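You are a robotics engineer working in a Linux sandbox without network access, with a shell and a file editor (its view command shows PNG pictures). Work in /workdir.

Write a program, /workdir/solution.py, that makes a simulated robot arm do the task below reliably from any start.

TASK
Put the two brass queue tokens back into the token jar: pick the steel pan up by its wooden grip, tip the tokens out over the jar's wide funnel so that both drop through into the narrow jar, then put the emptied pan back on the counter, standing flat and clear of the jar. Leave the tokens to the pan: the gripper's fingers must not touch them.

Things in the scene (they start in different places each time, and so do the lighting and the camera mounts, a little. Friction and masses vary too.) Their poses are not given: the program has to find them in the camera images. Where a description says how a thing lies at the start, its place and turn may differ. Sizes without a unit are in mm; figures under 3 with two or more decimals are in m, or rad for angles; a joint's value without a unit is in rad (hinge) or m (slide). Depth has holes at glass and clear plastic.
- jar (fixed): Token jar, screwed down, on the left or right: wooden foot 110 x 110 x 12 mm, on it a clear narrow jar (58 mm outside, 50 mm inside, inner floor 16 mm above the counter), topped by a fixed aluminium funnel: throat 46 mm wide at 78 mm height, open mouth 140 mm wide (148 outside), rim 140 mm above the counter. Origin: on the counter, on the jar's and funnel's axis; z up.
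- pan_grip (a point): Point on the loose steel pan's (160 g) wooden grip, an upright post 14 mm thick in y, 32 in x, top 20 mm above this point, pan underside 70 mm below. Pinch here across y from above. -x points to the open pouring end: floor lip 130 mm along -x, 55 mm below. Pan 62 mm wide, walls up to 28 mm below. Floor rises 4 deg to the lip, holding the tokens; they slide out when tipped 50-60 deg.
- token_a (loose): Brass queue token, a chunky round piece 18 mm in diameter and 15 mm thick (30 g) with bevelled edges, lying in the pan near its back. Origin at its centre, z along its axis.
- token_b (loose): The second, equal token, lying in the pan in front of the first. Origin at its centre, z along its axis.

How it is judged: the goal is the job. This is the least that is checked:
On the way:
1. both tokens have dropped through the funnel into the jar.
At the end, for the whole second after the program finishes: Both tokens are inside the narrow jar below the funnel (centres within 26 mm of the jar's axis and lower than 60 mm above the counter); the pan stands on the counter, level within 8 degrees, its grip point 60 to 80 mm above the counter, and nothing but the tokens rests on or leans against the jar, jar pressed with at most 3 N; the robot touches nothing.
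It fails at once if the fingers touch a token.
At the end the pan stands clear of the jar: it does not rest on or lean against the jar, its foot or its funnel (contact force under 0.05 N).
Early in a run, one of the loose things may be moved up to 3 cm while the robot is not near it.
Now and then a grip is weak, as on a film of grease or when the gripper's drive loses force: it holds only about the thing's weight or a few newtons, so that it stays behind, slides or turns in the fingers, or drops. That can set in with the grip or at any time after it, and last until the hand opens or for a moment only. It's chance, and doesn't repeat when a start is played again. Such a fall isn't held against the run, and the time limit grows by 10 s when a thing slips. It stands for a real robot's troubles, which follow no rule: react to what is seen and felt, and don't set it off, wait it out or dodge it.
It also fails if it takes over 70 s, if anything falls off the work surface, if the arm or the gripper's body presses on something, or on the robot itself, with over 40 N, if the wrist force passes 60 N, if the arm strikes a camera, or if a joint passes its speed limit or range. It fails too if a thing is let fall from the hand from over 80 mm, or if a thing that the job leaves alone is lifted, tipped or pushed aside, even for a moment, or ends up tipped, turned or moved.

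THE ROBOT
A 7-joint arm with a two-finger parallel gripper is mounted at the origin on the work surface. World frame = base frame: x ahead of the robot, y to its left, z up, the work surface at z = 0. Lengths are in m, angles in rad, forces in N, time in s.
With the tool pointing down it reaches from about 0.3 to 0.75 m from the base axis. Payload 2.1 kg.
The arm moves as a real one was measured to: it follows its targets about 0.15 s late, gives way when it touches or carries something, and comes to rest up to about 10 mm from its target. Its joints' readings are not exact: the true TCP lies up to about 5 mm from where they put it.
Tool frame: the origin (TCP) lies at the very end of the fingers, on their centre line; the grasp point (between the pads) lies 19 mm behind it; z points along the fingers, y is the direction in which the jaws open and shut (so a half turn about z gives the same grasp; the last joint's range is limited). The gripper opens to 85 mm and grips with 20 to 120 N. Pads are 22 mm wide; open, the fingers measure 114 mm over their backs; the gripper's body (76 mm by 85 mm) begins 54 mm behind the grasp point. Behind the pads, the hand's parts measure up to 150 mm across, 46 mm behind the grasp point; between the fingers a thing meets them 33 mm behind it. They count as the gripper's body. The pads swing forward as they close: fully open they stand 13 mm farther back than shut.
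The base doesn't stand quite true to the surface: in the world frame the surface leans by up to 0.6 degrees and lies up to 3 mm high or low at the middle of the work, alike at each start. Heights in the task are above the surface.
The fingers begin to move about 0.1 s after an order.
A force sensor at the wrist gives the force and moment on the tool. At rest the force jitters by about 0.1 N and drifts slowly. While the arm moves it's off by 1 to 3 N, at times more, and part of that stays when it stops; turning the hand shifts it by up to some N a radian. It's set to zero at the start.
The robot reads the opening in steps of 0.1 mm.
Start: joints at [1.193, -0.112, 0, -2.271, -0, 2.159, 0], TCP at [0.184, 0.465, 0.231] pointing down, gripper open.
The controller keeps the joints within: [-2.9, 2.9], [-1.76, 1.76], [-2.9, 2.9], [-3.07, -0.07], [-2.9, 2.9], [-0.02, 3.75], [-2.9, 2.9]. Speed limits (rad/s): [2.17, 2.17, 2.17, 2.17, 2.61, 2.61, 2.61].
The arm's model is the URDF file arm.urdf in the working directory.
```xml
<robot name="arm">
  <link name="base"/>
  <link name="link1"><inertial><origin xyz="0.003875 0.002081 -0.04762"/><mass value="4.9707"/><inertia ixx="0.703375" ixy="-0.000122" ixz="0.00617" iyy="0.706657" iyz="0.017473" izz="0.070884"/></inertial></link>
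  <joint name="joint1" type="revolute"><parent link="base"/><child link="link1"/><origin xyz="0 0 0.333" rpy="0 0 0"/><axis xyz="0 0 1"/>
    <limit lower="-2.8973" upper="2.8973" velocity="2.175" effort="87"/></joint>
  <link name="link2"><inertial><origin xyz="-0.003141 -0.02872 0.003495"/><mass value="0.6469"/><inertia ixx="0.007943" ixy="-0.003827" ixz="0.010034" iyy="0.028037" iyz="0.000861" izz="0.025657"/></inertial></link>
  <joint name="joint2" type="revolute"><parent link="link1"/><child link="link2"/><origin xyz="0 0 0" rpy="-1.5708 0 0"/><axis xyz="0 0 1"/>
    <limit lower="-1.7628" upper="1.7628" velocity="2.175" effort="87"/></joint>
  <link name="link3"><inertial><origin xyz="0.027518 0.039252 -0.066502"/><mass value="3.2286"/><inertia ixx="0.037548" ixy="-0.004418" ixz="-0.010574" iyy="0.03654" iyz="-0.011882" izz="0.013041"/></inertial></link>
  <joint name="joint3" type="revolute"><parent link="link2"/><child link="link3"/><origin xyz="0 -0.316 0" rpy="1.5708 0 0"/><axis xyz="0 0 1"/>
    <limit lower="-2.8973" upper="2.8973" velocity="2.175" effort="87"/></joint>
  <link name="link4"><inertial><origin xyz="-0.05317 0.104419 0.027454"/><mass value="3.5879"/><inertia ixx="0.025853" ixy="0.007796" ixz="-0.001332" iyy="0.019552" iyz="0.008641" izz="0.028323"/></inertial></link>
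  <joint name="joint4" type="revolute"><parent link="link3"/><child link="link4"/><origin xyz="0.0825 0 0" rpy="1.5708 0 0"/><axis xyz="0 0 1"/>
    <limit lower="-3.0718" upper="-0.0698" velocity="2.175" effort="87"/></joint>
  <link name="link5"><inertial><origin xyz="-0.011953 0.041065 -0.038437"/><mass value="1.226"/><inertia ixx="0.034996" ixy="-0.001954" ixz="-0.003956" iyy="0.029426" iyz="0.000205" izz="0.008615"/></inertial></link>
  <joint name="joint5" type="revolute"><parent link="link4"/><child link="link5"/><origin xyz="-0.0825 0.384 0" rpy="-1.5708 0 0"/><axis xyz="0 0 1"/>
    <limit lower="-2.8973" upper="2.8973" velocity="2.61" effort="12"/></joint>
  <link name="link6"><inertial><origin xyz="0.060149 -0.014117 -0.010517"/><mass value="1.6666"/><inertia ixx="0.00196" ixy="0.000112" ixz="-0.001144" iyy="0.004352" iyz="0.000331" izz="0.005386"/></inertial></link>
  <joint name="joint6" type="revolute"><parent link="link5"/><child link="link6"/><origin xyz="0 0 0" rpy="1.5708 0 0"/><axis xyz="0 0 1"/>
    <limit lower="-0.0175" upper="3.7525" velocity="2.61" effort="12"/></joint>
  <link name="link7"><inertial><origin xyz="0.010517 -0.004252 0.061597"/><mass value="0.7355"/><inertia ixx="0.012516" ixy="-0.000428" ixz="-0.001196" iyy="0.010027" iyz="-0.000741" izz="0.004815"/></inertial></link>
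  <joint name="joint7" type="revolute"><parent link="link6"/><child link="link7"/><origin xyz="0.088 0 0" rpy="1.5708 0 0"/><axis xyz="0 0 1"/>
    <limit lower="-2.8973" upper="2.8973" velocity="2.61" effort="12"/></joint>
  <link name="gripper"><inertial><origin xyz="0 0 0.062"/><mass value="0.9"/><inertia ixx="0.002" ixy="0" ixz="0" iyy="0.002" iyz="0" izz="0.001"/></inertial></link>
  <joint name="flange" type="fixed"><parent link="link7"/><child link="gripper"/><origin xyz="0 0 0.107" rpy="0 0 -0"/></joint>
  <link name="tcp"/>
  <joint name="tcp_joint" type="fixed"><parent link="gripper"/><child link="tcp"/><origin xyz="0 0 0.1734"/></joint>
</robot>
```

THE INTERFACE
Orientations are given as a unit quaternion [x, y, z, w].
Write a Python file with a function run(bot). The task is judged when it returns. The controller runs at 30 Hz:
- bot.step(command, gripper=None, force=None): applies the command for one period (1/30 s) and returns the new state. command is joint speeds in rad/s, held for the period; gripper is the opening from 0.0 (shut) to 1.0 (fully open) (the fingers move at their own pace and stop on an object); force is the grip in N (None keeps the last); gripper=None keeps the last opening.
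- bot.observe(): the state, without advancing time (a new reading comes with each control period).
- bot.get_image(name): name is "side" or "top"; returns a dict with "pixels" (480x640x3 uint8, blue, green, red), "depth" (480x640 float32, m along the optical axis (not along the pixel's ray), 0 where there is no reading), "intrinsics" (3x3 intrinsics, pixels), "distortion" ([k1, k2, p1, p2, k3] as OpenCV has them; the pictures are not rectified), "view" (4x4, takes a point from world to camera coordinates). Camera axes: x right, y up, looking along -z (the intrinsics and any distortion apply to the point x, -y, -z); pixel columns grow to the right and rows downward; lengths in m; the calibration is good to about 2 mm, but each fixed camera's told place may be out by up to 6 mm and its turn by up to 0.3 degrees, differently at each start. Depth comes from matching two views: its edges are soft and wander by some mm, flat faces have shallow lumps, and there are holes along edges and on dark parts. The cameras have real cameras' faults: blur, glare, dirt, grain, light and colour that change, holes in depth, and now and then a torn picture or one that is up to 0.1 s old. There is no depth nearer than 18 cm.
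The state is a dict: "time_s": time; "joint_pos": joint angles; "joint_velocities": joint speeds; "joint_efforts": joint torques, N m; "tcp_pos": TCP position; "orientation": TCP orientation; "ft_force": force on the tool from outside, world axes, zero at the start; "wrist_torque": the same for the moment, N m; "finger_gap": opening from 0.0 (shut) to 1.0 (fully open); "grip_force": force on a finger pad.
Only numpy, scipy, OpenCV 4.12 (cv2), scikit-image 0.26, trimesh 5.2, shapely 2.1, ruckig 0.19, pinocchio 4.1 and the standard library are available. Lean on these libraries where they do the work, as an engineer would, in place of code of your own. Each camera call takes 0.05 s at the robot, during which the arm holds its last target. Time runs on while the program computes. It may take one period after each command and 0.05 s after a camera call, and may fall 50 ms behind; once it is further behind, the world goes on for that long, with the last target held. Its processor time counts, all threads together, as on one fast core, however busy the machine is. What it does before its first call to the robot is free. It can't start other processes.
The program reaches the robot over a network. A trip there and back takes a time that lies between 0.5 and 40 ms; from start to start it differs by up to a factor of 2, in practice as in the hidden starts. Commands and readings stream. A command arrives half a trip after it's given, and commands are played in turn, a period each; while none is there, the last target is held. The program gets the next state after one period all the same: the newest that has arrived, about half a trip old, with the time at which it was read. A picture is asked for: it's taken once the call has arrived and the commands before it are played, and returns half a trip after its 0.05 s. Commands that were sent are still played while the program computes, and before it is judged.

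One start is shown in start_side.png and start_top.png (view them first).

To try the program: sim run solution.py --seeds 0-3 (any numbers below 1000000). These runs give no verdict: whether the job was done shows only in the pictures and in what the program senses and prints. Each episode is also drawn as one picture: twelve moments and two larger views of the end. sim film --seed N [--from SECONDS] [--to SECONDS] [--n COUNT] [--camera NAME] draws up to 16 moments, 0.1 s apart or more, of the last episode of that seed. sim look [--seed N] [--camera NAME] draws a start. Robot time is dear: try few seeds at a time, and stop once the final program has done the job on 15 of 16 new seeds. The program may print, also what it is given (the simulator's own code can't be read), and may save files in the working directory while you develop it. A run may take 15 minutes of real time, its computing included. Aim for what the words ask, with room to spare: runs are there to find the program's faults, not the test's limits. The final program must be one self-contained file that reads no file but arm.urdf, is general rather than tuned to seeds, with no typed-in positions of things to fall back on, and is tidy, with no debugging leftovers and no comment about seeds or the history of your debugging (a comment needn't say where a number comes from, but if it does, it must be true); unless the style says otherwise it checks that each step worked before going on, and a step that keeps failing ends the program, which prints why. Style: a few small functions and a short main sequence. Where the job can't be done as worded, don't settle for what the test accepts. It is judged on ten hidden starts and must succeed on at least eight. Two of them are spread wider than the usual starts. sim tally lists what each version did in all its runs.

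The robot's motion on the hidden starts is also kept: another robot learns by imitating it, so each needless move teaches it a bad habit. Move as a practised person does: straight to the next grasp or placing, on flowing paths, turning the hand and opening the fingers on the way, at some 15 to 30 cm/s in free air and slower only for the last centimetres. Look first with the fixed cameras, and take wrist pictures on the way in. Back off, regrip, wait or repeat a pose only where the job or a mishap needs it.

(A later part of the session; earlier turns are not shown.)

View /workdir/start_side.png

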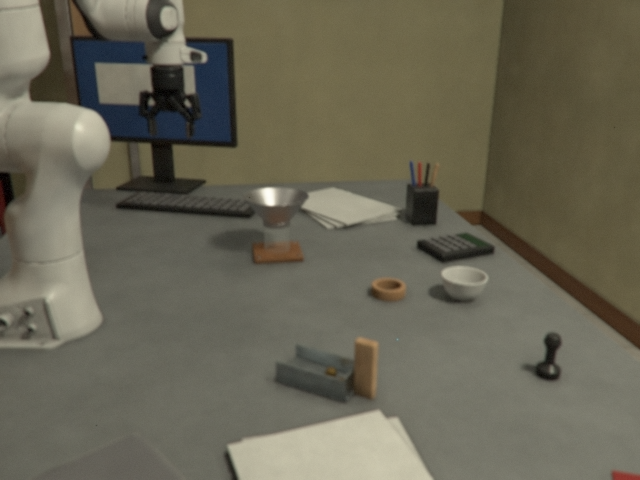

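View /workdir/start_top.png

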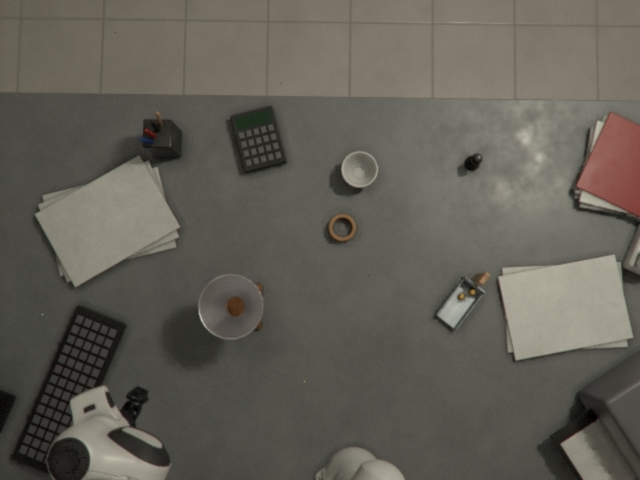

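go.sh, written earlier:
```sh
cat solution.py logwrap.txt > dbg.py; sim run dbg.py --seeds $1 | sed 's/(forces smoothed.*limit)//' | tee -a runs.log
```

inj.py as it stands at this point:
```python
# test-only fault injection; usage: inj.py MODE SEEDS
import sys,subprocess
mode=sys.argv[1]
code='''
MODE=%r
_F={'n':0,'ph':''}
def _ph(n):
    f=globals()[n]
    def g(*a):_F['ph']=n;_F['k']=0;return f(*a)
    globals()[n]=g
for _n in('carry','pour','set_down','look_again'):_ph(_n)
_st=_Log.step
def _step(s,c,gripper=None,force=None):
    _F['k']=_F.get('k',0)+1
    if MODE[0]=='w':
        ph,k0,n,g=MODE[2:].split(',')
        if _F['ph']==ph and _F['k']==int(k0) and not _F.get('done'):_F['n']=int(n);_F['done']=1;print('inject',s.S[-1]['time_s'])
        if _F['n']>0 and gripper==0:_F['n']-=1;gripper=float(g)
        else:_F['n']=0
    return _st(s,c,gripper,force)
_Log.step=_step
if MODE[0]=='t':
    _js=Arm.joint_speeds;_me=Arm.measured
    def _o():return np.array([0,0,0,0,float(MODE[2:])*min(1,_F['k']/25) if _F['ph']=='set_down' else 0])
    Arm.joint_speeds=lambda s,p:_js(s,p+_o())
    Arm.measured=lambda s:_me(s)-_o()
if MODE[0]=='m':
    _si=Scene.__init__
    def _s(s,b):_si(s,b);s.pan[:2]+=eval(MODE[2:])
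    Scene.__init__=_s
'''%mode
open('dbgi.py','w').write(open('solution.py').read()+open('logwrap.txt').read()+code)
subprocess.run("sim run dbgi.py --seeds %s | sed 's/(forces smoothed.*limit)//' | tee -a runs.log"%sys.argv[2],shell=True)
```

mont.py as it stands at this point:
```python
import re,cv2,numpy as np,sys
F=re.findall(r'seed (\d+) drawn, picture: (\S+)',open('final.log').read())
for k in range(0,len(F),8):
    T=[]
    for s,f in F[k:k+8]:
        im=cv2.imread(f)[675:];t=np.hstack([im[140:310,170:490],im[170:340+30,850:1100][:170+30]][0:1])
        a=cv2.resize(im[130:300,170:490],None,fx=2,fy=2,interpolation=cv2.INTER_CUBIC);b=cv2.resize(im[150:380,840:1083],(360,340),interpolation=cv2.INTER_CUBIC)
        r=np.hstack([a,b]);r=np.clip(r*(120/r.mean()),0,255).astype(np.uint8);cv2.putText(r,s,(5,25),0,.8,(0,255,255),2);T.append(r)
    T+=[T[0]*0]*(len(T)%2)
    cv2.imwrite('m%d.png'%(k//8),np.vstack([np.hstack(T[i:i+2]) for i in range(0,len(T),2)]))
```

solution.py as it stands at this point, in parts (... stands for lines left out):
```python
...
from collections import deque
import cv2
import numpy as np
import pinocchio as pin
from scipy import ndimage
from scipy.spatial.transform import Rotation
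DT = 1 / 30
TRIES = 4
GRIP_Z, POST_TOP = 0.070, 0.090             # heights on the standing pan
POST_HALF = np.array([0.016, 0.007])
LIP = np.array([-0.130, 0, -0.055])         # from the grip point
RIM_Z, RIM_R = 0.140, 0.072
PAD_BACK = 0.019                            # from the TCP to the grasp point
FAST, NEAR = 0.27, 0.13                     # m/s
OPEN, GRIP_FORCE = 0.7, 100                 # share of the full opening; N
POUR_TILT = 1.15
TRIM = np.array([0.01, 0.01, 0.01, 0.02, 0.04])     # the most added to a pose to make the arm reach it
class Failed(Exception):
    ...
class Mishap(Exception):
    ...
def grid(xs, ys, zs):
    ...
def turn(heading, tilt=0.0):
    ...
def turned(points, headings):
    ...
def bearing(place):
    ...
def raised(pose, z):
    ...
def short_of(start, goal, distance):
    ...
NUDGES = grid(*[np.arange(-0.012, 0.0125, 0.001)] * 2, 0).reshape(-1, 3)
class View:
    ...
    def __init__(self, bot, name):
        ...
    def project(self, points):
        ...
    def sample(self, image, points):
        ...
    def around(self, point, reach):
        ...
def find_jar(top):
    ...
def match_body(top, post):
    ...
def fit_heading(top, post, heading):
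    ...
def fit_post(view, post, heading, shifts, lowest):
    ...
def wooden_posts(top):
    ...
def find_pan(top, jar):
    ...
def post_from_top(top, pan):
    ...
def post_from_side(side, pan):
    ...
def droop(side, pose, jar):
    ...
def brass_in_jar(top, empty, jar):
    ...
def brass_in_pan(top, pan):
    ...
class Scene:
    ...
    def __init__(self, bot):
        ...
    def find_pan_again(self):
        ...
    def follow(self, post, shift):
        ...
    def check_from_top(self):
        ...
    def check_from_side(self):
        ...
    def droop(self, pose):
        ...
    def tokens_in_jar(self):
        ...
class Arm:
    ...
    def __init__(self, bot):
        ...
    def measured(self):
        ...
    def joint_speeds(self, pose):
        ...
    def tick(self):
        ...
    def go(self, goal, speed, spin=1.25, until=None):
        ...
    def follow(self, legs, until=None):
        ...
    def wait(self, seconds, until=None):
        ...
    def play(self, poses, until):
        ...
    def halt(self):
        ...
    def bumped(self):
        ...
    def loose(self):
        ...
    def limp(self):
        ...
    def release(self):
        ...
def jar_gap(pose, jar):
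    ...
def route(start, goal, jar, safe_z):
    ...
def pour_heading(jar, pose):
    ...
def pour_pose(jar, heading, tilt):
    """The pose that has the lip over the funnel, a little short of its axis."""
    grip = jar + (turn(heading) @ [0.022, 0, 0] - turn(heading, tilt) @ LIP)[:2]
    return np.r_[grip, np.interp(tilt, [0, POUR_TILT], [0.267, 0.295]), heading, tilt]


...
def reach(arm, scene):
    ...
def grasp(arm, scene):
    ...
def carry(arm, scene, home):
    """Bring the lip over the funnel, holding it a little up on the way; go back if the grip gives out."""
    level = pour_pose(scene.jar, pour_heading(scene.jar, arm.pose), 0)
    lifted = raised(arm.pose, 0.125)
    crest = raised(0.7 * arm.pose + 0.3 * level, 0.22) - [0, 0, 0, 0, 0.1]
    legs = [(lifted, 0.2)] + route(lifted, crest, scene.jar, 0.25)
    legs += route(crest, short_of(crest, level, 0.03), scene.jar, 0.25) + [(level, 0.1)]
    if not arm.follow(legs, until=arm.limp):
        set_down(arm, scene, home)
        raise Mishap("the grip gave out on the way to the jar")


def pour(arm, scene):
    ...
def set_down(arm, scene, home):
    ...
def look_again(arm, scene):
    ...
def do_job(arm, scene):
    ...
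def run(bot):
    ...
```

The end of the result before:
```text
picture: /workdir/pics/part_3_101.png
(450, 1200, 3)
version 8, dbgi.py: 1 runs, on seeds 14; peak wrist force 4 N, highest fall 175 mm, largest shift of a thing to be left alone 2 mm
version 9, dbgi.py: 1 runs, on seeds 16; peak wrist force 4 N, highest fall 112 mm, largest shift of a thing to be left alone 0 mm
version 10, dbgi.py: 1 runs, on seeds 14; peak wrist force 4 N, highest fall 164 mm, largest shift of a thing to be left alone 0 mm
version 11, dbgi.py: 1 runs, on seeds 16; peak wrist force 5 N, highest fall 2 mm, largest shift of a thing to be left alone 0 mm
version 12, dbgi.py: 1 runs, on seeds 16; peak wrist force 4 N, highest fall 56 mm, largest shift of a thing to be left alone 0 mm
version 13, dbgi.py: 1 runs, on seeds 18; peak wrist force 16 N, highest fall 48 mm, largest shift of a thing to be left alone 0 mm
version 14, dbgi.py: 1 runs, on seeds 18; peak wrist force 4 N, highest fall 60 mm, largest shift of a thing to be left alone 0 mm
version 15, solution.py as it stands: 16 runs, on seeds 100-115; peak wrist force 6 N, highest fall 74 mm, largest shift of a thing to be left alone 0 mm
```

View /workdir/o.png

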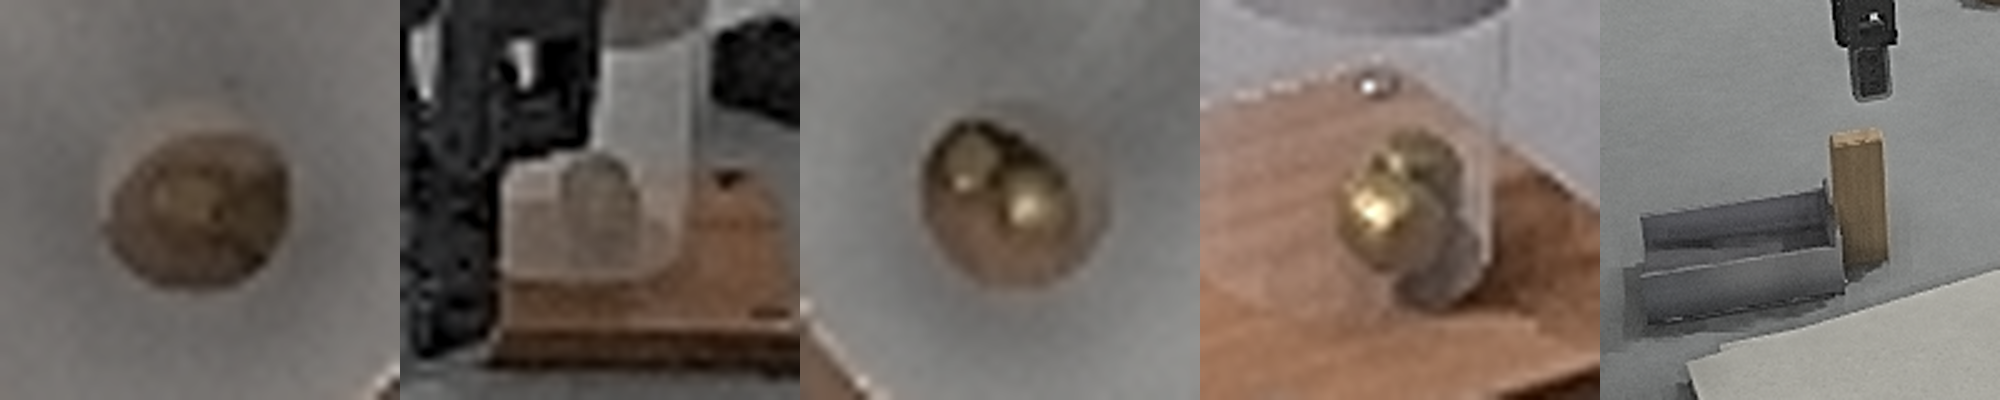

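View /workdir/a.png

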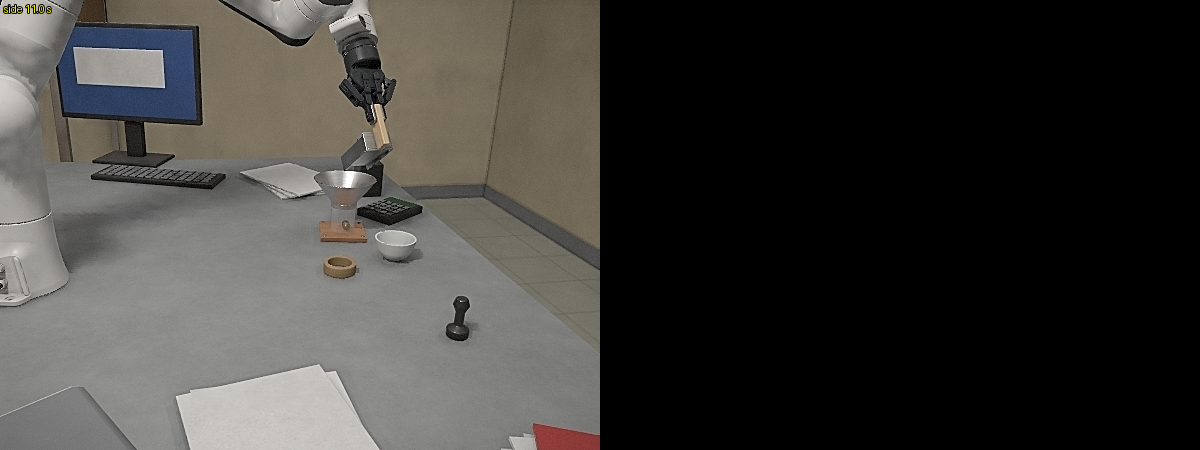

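```bash
cd /workdir; sim tally
```

```text
versions 1-3: 18 runs
version 4, dbg.py: 12 runs, on seeds 10-21; peak wrist force 7 N, highest fall 68 mm, largest shift of a thing to be left alone 0 mm
version 5, dbgi.py: 1 runs, on seeds 11; peak wrist force 4 N, highest fall 50 mm, largest shift of a thing to be left alone 0 mm
version 6, dbgi.py: 1 runs, on seeds 12; peak wrist force 4 N, highest fall 77 mm, largest shift of a thing to be left alone 0 mm
version 7, dbgi.py: 1 runs, on seeds 14; peak wrist force 4 N, highest fall 41 mm, largest shift of a thing to be left alone 0 mm
version 8, dbgi.py: 1 runs, on seeds 14; peak wrist force 4 N, highest fall 175 mm, largest shift of a thing to be left alone 2 mm
version 9, dbgi.py: 1 runs, on seeds 16; peak wrist force 4 N, highest fall 112 mm, largest shift of a thing to be left alone 0 mm
version 10, dbgi.py: 1 runs, on seeds 14; peak wrist force 4 N, highest fall 164 mm, largest shift of a thing to be left alone 0 mm
version 11, dbgi.py: 1 runs, on seeds 16; peak wrist force 5 N, highest fall 2 mm, largest shift of a thing to be left alone 0 mm
version 12, dbgi.py: 1 runs, on seeds 16; peak wrist force 4 N, highest fall 56 mm, largest shift of a thing to be left alone 0 mm
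version 13, dbgi.py: 1 runs, on seeds 18; peak wrist force 16 N, highest fall 48 mm, largest shift of a thing to be left alone 0 mm
version 14, dbgi.py: 1 runs, on seeds 18; peak wrist force 4 N, highest fall 60 mm, largest shift of a thing to be left alone 0 mm
version 15, solution.py as it stands: 16 runs, on seeds 100-115; peak wrist force 6 N, highest fall 74 mm, largest shift of a thing to be left alone 0 mm
```

```bash
cd /workdir; cp solution.py prev.py; sed -i 's/\[0.022, 0, 0\]/[0.01, 0, 0]/; s/\[0.267, 0.295\]/[0.245, 0.295]/; s/scene.jar, 0.25)/scene.jar, 0.24)/' solution.py; diff prev.py solution.py; python3 kin.py | sed -n '1,2p;13,14p;19,21p'; bash go.sh 12 | cut -c1-150; bash go.sh 100-103 | cut -c1-150; sim tally | tail -2
```

```text
420,421c420,421
<     grip = jar + (turn(heading) @ [0.022, 0, 0] - turn(heading, tilt) @ LIP)[:2]
<     return np.r_[grip, np.interp(tilt, [0, POUR_TILT], [0.267, 0.295]), heading, tilt]
---
>     grip = jar + (turn(heading) @ [0.01, 0, 0] - turn(heading, tilt) @ LIP)[:2]
>     return np.r_[grip, np.interp(tilt, [0, POUR_TILT], [0.245, 0.295]), heading, tilt]
469,470c469,470
<     legs = [(lifted, 0.2)] + route(lifted, crest, scene.jar, 0.25)
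<     legs += route(crest, short_of(crest, level, 0.03), scene.jar, 0.25) + [(level, 0.1)]
---
>     legs = [(lifted, 0.2)] + route(lifted, crest, scene.jar, 0.24)
>     legs += route(crest, short_of(crest, level, 0.03), scene.jar, 0.24) + [(level, 0.1)]
margin
[[ 0.505  0.071  0.405 -0.296  0.826  0.191  4.     1.81   0.     0.008 15.933  7.     0.287  0.367 11.6  ]
err
[[ 0.517 -0.102  0.717  0.327 -0.42   0.653  7.     1.911  0.003  0.008 14.267  7.     0.289  0.359 10.3  ]
clear
[[ 0.538  0.306  0.414 -0.299 -0.169  0.2    4.     1.087  0.     0.008 16.467  7.     0.252  0.231 12.6  ]
 [ 0.582  0.146  0.46  -0.255 -0.61   0.273  4.     1.152  0.     0.008 14.933  7.     0.299  0.625 10.467]
seed 12: ran (16.43 s)
  peaks : {'wrist_N': 4.14, 'joint_speed': 0.52}
  printed:
    Done: brass shows in the jar and the pan is back on the counter.
    find_jar@0.0=[0.489 0.171] find_pan@0.0=[ 0.456 -0.208  0.07  -0.401  0.   ] post_from_side@0.0=[ 0.449 -0.203] post_from_side@3.3=[ 0.449 -0.204]
    data/r_72242.pkl
seed 12 drawn, picture: /workdir/pics/film_57_12.png
1 run
seed 100: ran (17.02 s, 0.05 s of it while the program computed)
  peaks : {'wrist_N': 4.33, 'joint_speed': 0.63}
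  printed:
    Done: brass shows in the jar and the pan is back on the counter.
    find_jar@0.0=[ 0.625 -0.276] find_pan@0.0=[ 0.675  0.097  0.07  -0.646  0.   ] post_from_side@0.0=[0.673 0.107] post_from_side@2.9=[0.673 0.108] d
    data/r_73394.pkl
seed 101: ran (17.05 s)
  peaks : {'wrist_N': 5.34, 'joint_speed': 0.62}
  printed:
    Done: brass shows in the jar and the pan is back on the counter.
    find_jar@0.0=[0.665 0.174] find_pan@0.0=[ 0.528 -0.159  0.07   0.349  0.   ] post_from_side@0.0=[ 0.524 -0.16 ] post_from_side@3.2=[ 0.524 -0.16 ]
    data/r_70843.pkl
seed 102: ran (16.08 s, 0.05 s of it while the program computed)
  peaks : {'wrist_N': 4.7, 'joint_speed': 0.6}
  printed:
    Done: brass shows in the jar and the pan is back on the counter.
    find_jar@0.0=[ 0.635 -0.288] find_pan@0.0=[ 0.468  0.134  0.07  -0.262  0.   ] post_from_side@0.0=[0.465 0.127] post_from_side@2.2=[0.465 0.127] d
    data/r_45205.pkl
seed 103: ran (18.22 s)
  peaks : {'wrist_N': 3.59, 'joint_speed': 0.65}
  printed:
    Done: brass shows in the jar and the pan is back on the counter.
    find_jar@0.0=[0.542 0.315] find_pan@0.0=[ 0.641 -0.271  0.07   0.541  0.   ] post_from_side@0.0=[ 0.632 -0.28 ] post_from_side@3.8=[ 0.631 -0.281]
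    data/r_59905.pkl
seed 100 drawn, picture: /workdir/pics/film_61_100.png
seed 101 drawn, picture: /workdir/pics/film_61_101.png
seed 102 drawn, picture: /workdir/pics/film_61_102.png
seed 103 drawn, picture: /workdir/pics/film_61_103.png
4 run
version 16, dbg.py: 5 runs, on seeds 12,100-103; peak wrist force 5 N, highest fall 73 mm, largest shift of a thing to be left alone 0 mm
The program as it stands hasn't run.
```

```bash
cd /workdir; sed 's/\[0.245, 0.295\]/[0.295, 0.345]/' solution.py > high.py; sim run high.py --seeds 102-103 | grep -v drawn; sim tally | tail -3
```

```text
seed 102: ran (17.8 s)
  peaks (forces smoothed over 0.04 s; joint_speed as a share of its limit): {'wrist_N': 10.51, 'joint_speed': 0.6}
  printed:
    The grip is weak: gripping again.
    Done: brass shows in the jar and the pan is back on the counter.
seed 103: ran (18.28 s)
  peaks (forces smoothed over 0.04 s; joint_speed as a share of its limit): {'wrist_N': 3.59, 'joint_speed': 0.63}
  printed:
    Done: brass shows in the jar and the pan is back on the counter.
2 run
version 16, dbg.py: 5 runs, on seeds 12,100-103; peak wrist force 5 N, highest fall 73 mm, largest shift of a thing to be left alone 0 mm
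version 17, high.py: 2 runs, on seeds 102-103; peak wrist force 10 N, highest fall 109 mm, largest shift of a thing to be left alone 0 mm
The program as it stands hasn't run.
```

```bash
cd /workdir; sed -i 's/\[0.01, 0, 0\] - turn/[-0.008, 0, 0] - turn/; s/The pose that has the lip over the funnel, a little short of its axis./The pose with the lip just past the funnel'"'"'s axis, so that the tokens have a short drop onto its far wall./' solution.py; sed -n 418,422p solution.py; : > final.log; sim run solution.py --seeds 200-204 | sed 's/(forces smoothed.*limit)//' | tee -a final.log | grep -v drawn; sim tally | tail -1
```

```text
def pour_pose(jar, heading, tilt):
    """The pose with the lip just past the funnel's axis, so that the tokens have a short drop onto its far wall."""
    grip = jar + (turn(heading) @ [-0.008, 0, 0] - turn(heading, tilt) @ LIP)[:2]
    return np.r_[grip, np.interp(tilt, [0, POUR_TILT], [0.245, 0.295]), heading, tilt]

seed 200: ran (16.02 s, 0.11 s of it while the program computed)
  peaks : {'wrist_N': 5.63, 'joint_speed': 0.75}
  printed:
    Done: brass shows in the jar and the pan is back on the counter.
seed 201: ran (16.53 s)
  peaks : {'wrist_N': 3.79, 'joint_speed': 0.54}
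  printed:
    Done: brass shows in the jar and the pan is back on the counter.
seed 202: ran (16.08 s, 0.09 s of it while the program computed)
  peaks : {'wrist_N': 4.07, 'joint_speed': 0.49}
  printed:
    Done: brass shows in the jar and the pan is back on the counter.
seed 203: ran (15.27 s, 0.05 s of it while the program computed)
  peaks : {'wrist_N': 5.28, 'joint_speed': 0.71}
  printed:
    Done: brass shows in the jar and the pan is back on the counter.
seed 204: ran (16.82 s, 0.05 s of it while the program computed)
  peaks : {'wrist_N': 5.45, 'joint_speed': 0.59}
  printed:
    Done: brass shows in the jar and the pan is back on the counter.
5 run
version 18, solution.py as it stands: 5 runs, on seeds 200-204; peak wrist force 6 N, highest fall 80 mm, largest shift of a thing to be left alone 0 mm
```

```bash
cd /workdir; sed -i 's/\[-0.008, 0, 0\] - turn/[0.017, 0, 0] - turn/; s/The pose with the lip just past.*far wall\./The pose with the lip low over the funnel and a little short of its axis, as the tokens fly on./' solution.py; sed -n 418,422p solution.py; : > final.log; for r in 300-303 304-307; do sim run solution.py --seeds $r | sed 's/(forces smoothed.*limit)//' | tee -a final.log | grep -v "drawn\|printed"; sim tally | tail -1; done
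```

```text
def pour_pose(jar, heading, tilt):
    """The pose with the lip low over the funnel and a little short of its axis, as the tokens fly on."""
    grip = jar + (turn(heading) @ [0.017, 0, 0] - turn(heading, tilt) @ LIP)[:2]
    return np.r_[grip, np.interp(tilt, [0, POUR_TILT], [0.245, 0.295]), heading, tilt]

seed 300: ran (17.54 s)
  peaks : {'wrist_N': 3.9, 'joint_speed': 0.52}
    Done: brass shows in the jar and the pan is back on the counter.
seed 301: ran (19.7 s, 0.09 s of it while the program computed)
  peaks : {'wrist_N': 3.98, 'joint_speed': 0.75}
    Looking again: no token shows in the jar.
    Done: brass shows in the jar and the pan is back on the counter.
seed 302: ran (17.37 s, 0.1 s of it while the program computed)
  peaks : {'wrist_N': 3.6, 'joint_speed': 0.51}
    Done: brass shows in the jar and the pan is back on the counter.
seed 303: ran (16.72 s)
  peaks : {'wrist_N': 4.92, 'joint_speed': 0.6}
    Done: brass shows in the jar and the pan is back on the counter.
4 run
version 19, solution.py as it stands: 4 runs, on seeds 300-303; peak wrist force 5 N, highest fall 60 mm, largest shift of a thing to be left alone 0 mm
seed 304: ran (15.57 s, 0.06 s of it while the program computed)
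  peaks : {'wrist_N': 4.24, 'joint_speed': 0.6}
    Done: brass shows in the jar and the pan is back on the counter.
seed 305: ran (16.77 s, 0.07 s of it while the program computed)
  peaks : {'wrist_N': 3.69, 'joint_speed': 0.64}
    Done: brass shows in the jar and the pan is back on the counter.
seed 306: ran (16.65 s)
  peaks : {'wrist_N': 5.0, 'joint_speed': 0.69}
    Done: brass shows in the jar and the pan is back on the counter.
seed 307: ran (16.93 s, 0.09 s of it while the program computed)
  peaks : {'wrist_N': 3.52, 'joint_speed': 0.42}
    The grip is weak: gripping again.
    Done: brass shows in the jar and the pan is back on the counter.
4 run
version 19, solution.py as it stands: 8 runs, on seeds 300-307; peak wrist force 5 N, highest fall 71 mm, largest shift of a thing to be left alone 0 mm
```

```bash
cd /workdir; cp pics/film_*_301.png a.png
```

View /workdir/a.png

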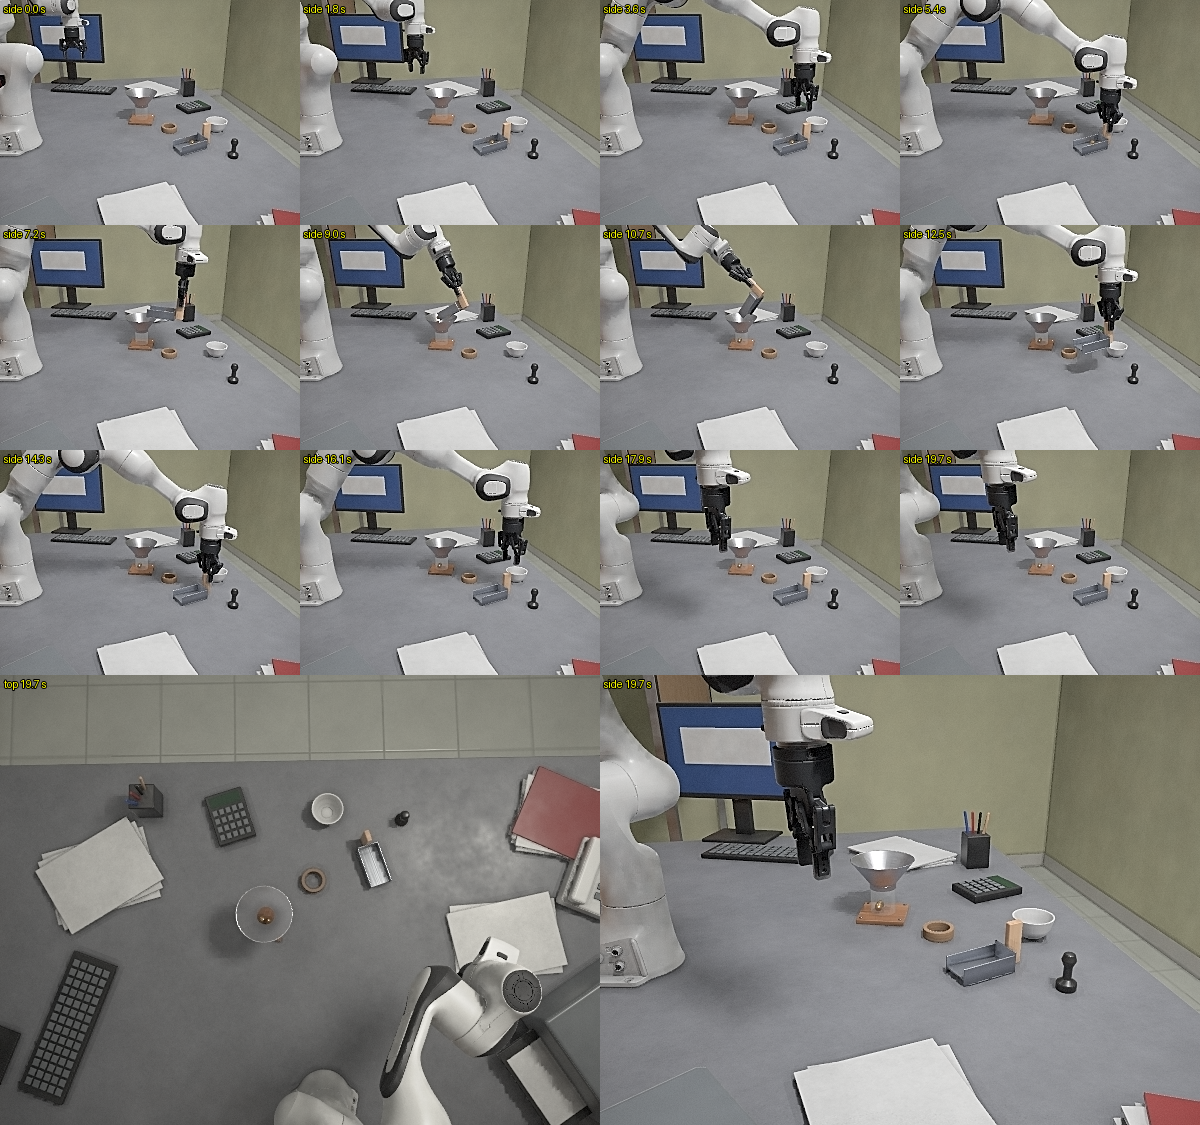

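```bash
cd /workdir; sim run solution.py --seeds 308-315 | sed 's/(forces smoothed.*limit)//' | tee -a final.log | grep -v "drawn\|printed"; sim tally | tail -1; sed -i 's/im\[150:380,840:1083\]/im[150:400,810:1075]/' mont.py; python3 mont.py
```

View /workdir/m0.png

View /workdir/m1.png

```text
seed 308: ran (16.37 s)
  peaks : {'wrist_N': 3.78, 'joint_speed': 0.65}
    Done: brass shows in the jar and the pan is back on the counter.
seed 309: ran (16.49 s, 0.11 s of it while the program computed)
  peaks : {'wrist_N': 4.11, 'joint_speed': 0.44}
    Done: brass shows in the jar and the pan is back on the counter.
seed 310: ran (16.77 s, 0.12 s of it while the program computed)
  peaks : {'wrist_N': 3.38, 'joint_speed': 0.51}
    Done: brass shows in the jar and the pan is back on the counter.
seed 311: ran (16.06 s, 0.11 s of it while the program computed)
  peaks : {'wrist_N': 3.75, 'joint_speed': 0.4}
    Done: brass shows in the jar and the pan is back on the counter.
seed 312: ran (15.41 s)
  peaks : {'wrist_N': 4.85, 'joint_speed': 0.7}
    Done: brass shows in the jar and the pan is back on the counter.
seed 313: ran (16.4 s)
  peaks : {'wrist_N': 4.17, 'joint_speed': 0.53}
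    Done: brass shows in the jar and the pan is back on the counter.
seed 314: ran (16.18 s)
  peaks : {'wrist_N': 4.6, 'joint_speed': 0.69}
    Done: brass shows in the jar and the pan is back on the counter.
seed 315: ran (16.27 s, 0.09 s of it while the program computed)
  peaks : {'wrist_N': 4.15, 'joint_speed': 0.62}
    Done: brass shows in the jar and the pan is back on the counter.
8 run
version 19, solution.py as it stands: 16 runs, on seeds 300-315; peak wrist force 5 N, highest fall 71 mm, largest shift of a thing to be left alone 0 mm
```

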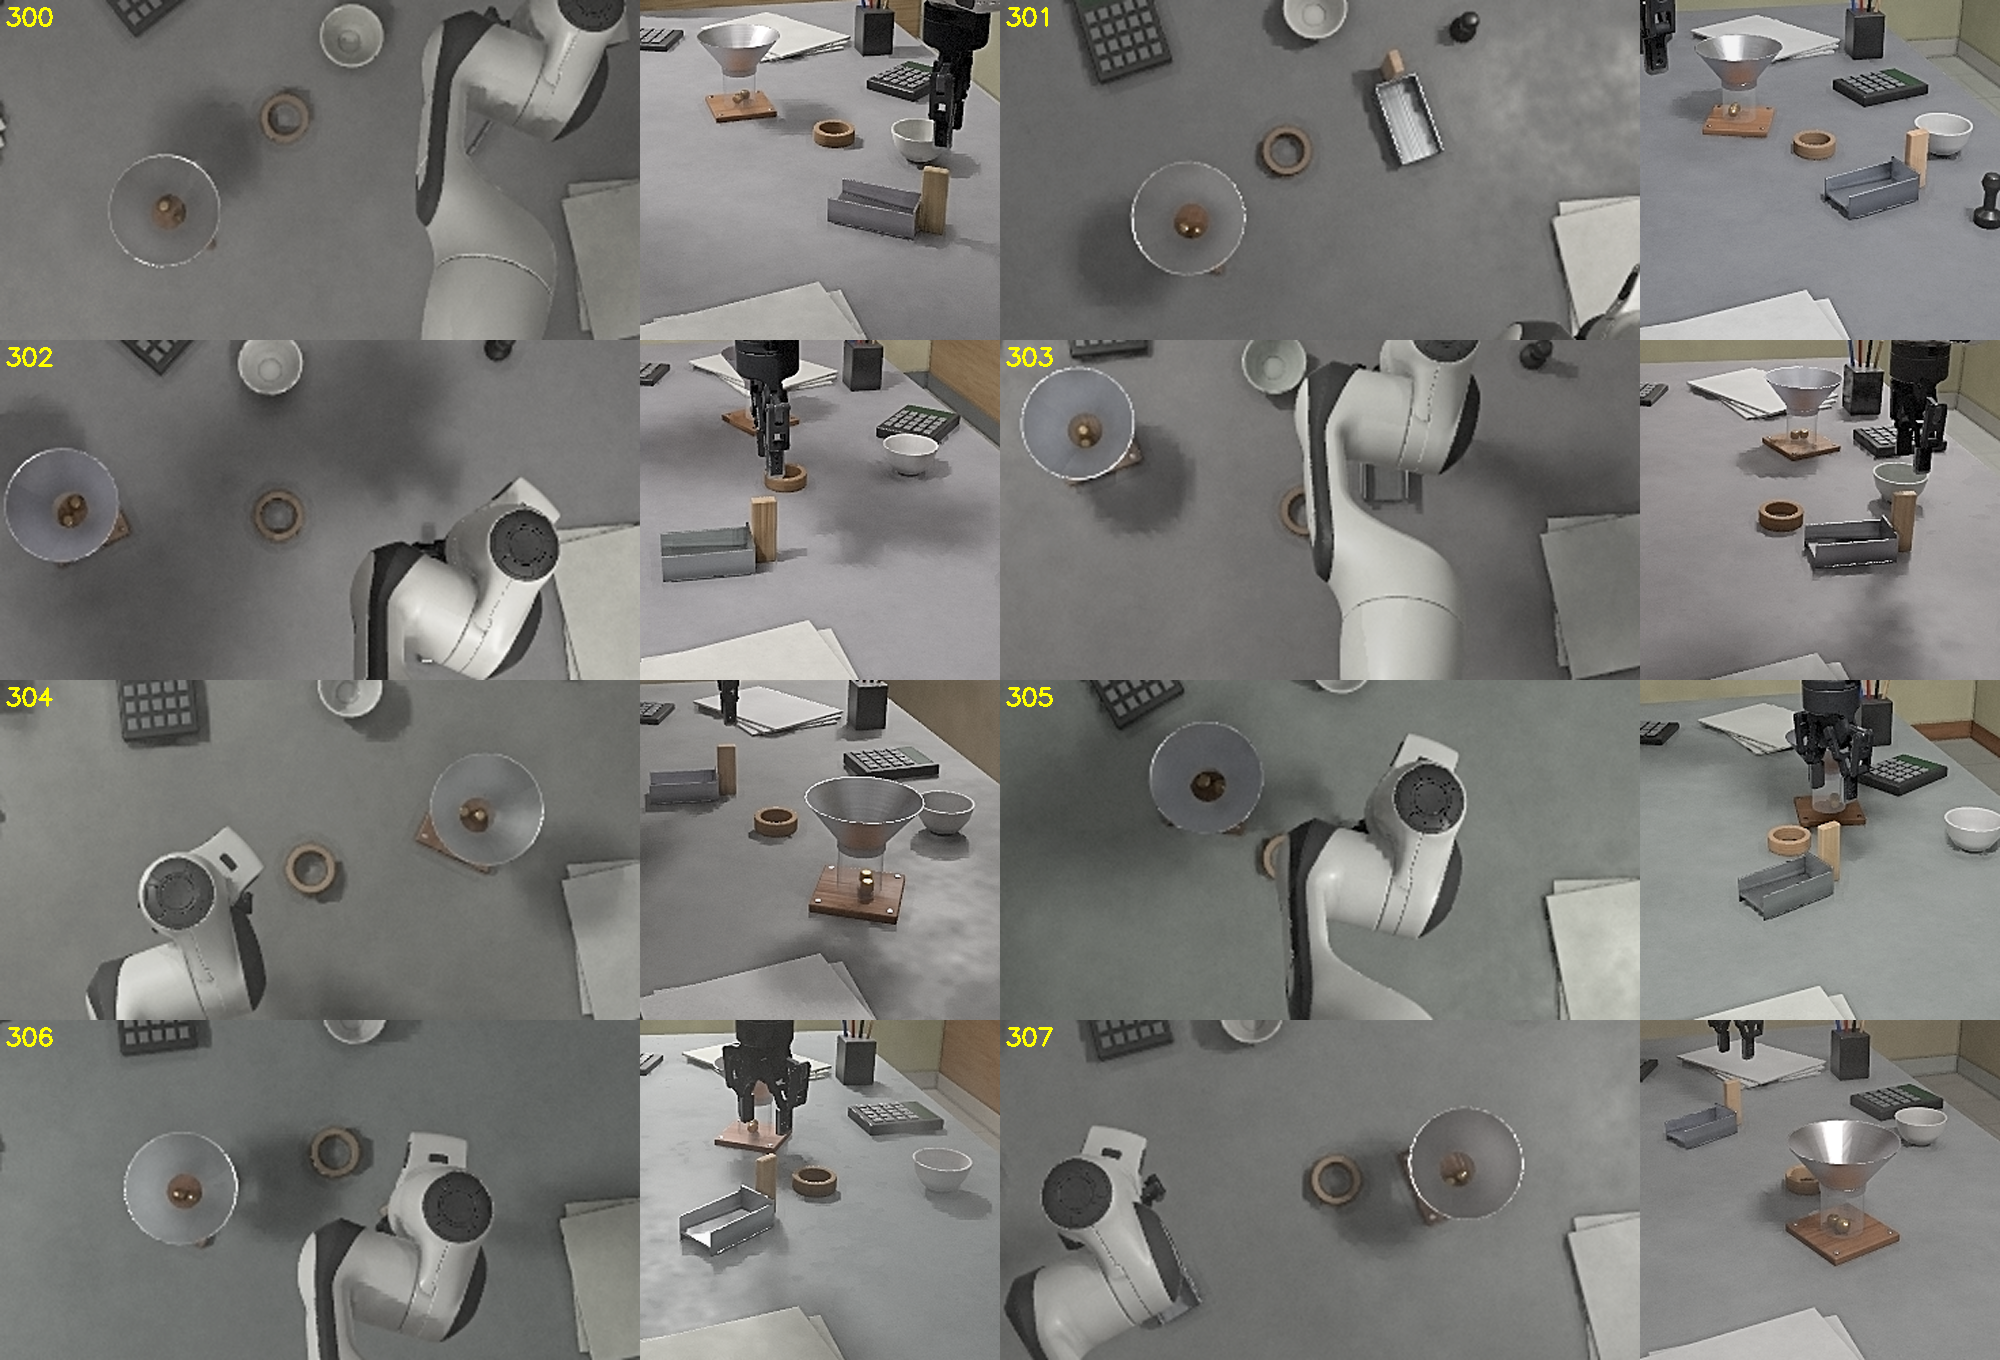

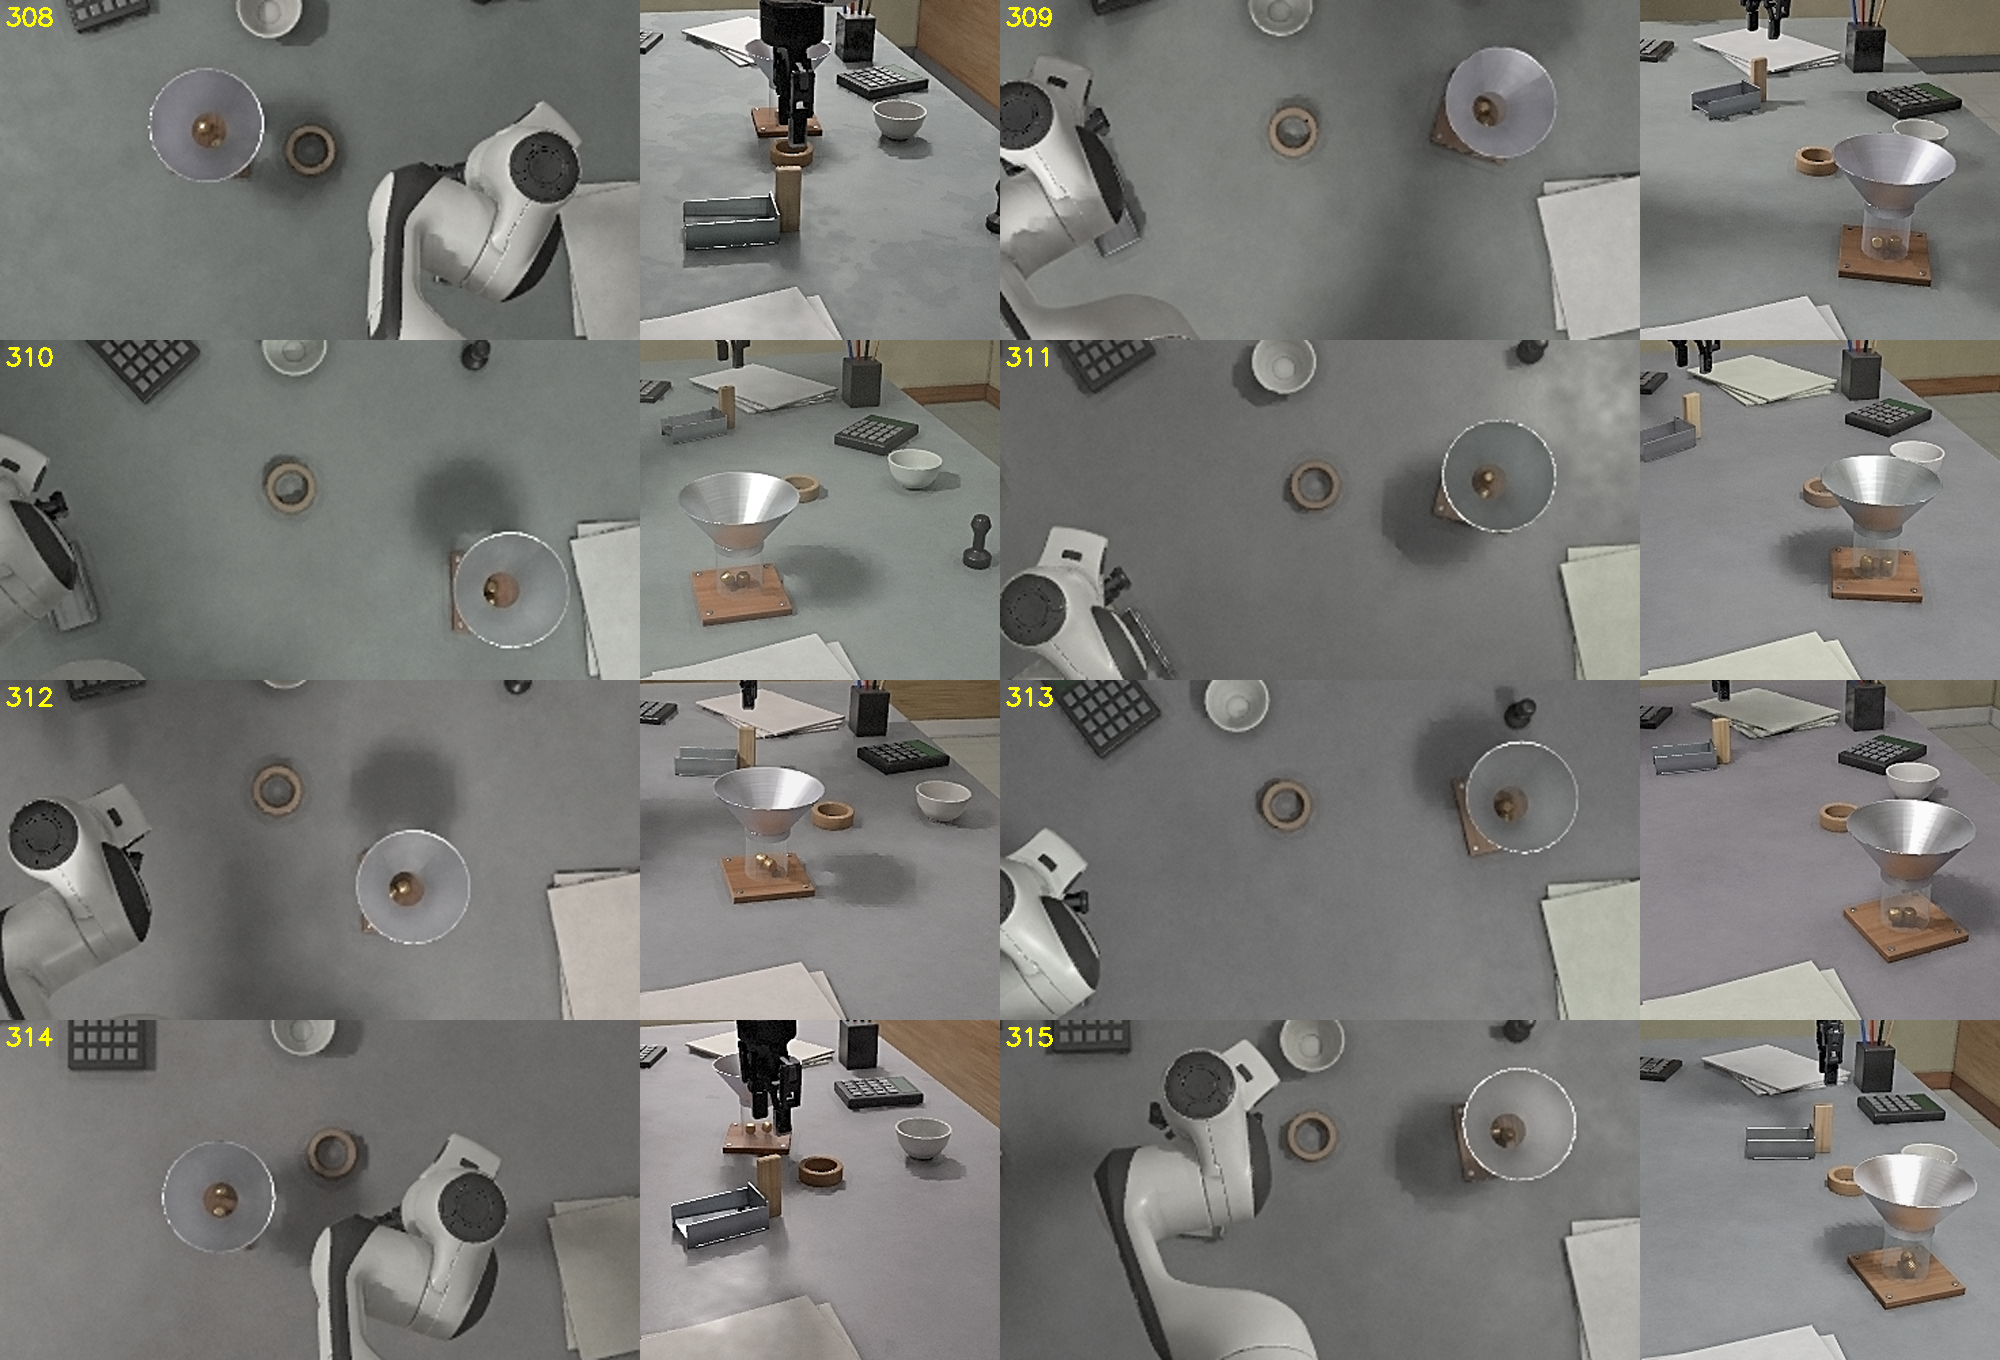

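```bash
cd /workdir; python3 - <<'E'
import cv2,numpy as np,glob
g=lambda s:cv2.imread(glob.glob('pics/film_*_%d.png'%s)[0])[675:]
def z(im,x,y,h):
    r=cv2.resize(im[y-h:y+h,x-h:x+h],(400,400),interpolation=cv2.INTER_CUBIC);return np.clip(r*(130/r.mean()),0,255).astype(np.uint8)
cv2.imwrite('zoom.png',np.hstack([z(g(305),274,183,14),z(g(308),274,195,14),z(g(315),423,187,14),z(g(315),1007,328,20)]))
E
mkdir -p dev; mv t[0-9]*.py v1.py vis.py viz*.py cap.py dbg*.py inj.py kin.py plot.py ends.py mont.py high.py prev.py go.sh logwrap.txt *.log data dev/; mv a.png o.png p.png m?.png w.png z.png pan.png jar.png all_*.png dev/; rm -rf __pycache__; ls; grep -n -i "seed\|debug\|open(" solution.py; sim tally | tail -1
```

View /workdir/zoom.png

```text
arm.urdf
dev
pics
solution.py
start_side.png
start_top.png
zoom.png
version 19, solution.py as it stands: 16 runs, on seeds 300-315; peak wrist force 5 N, highest fall 71 mm, largest shift of a thing to be left alone 0 mm
```

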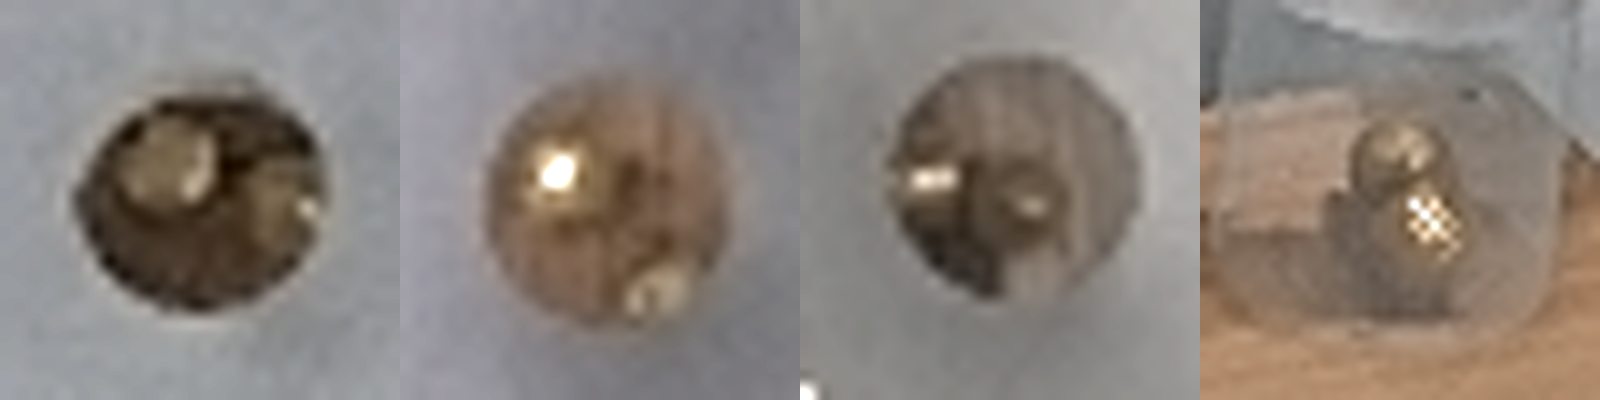

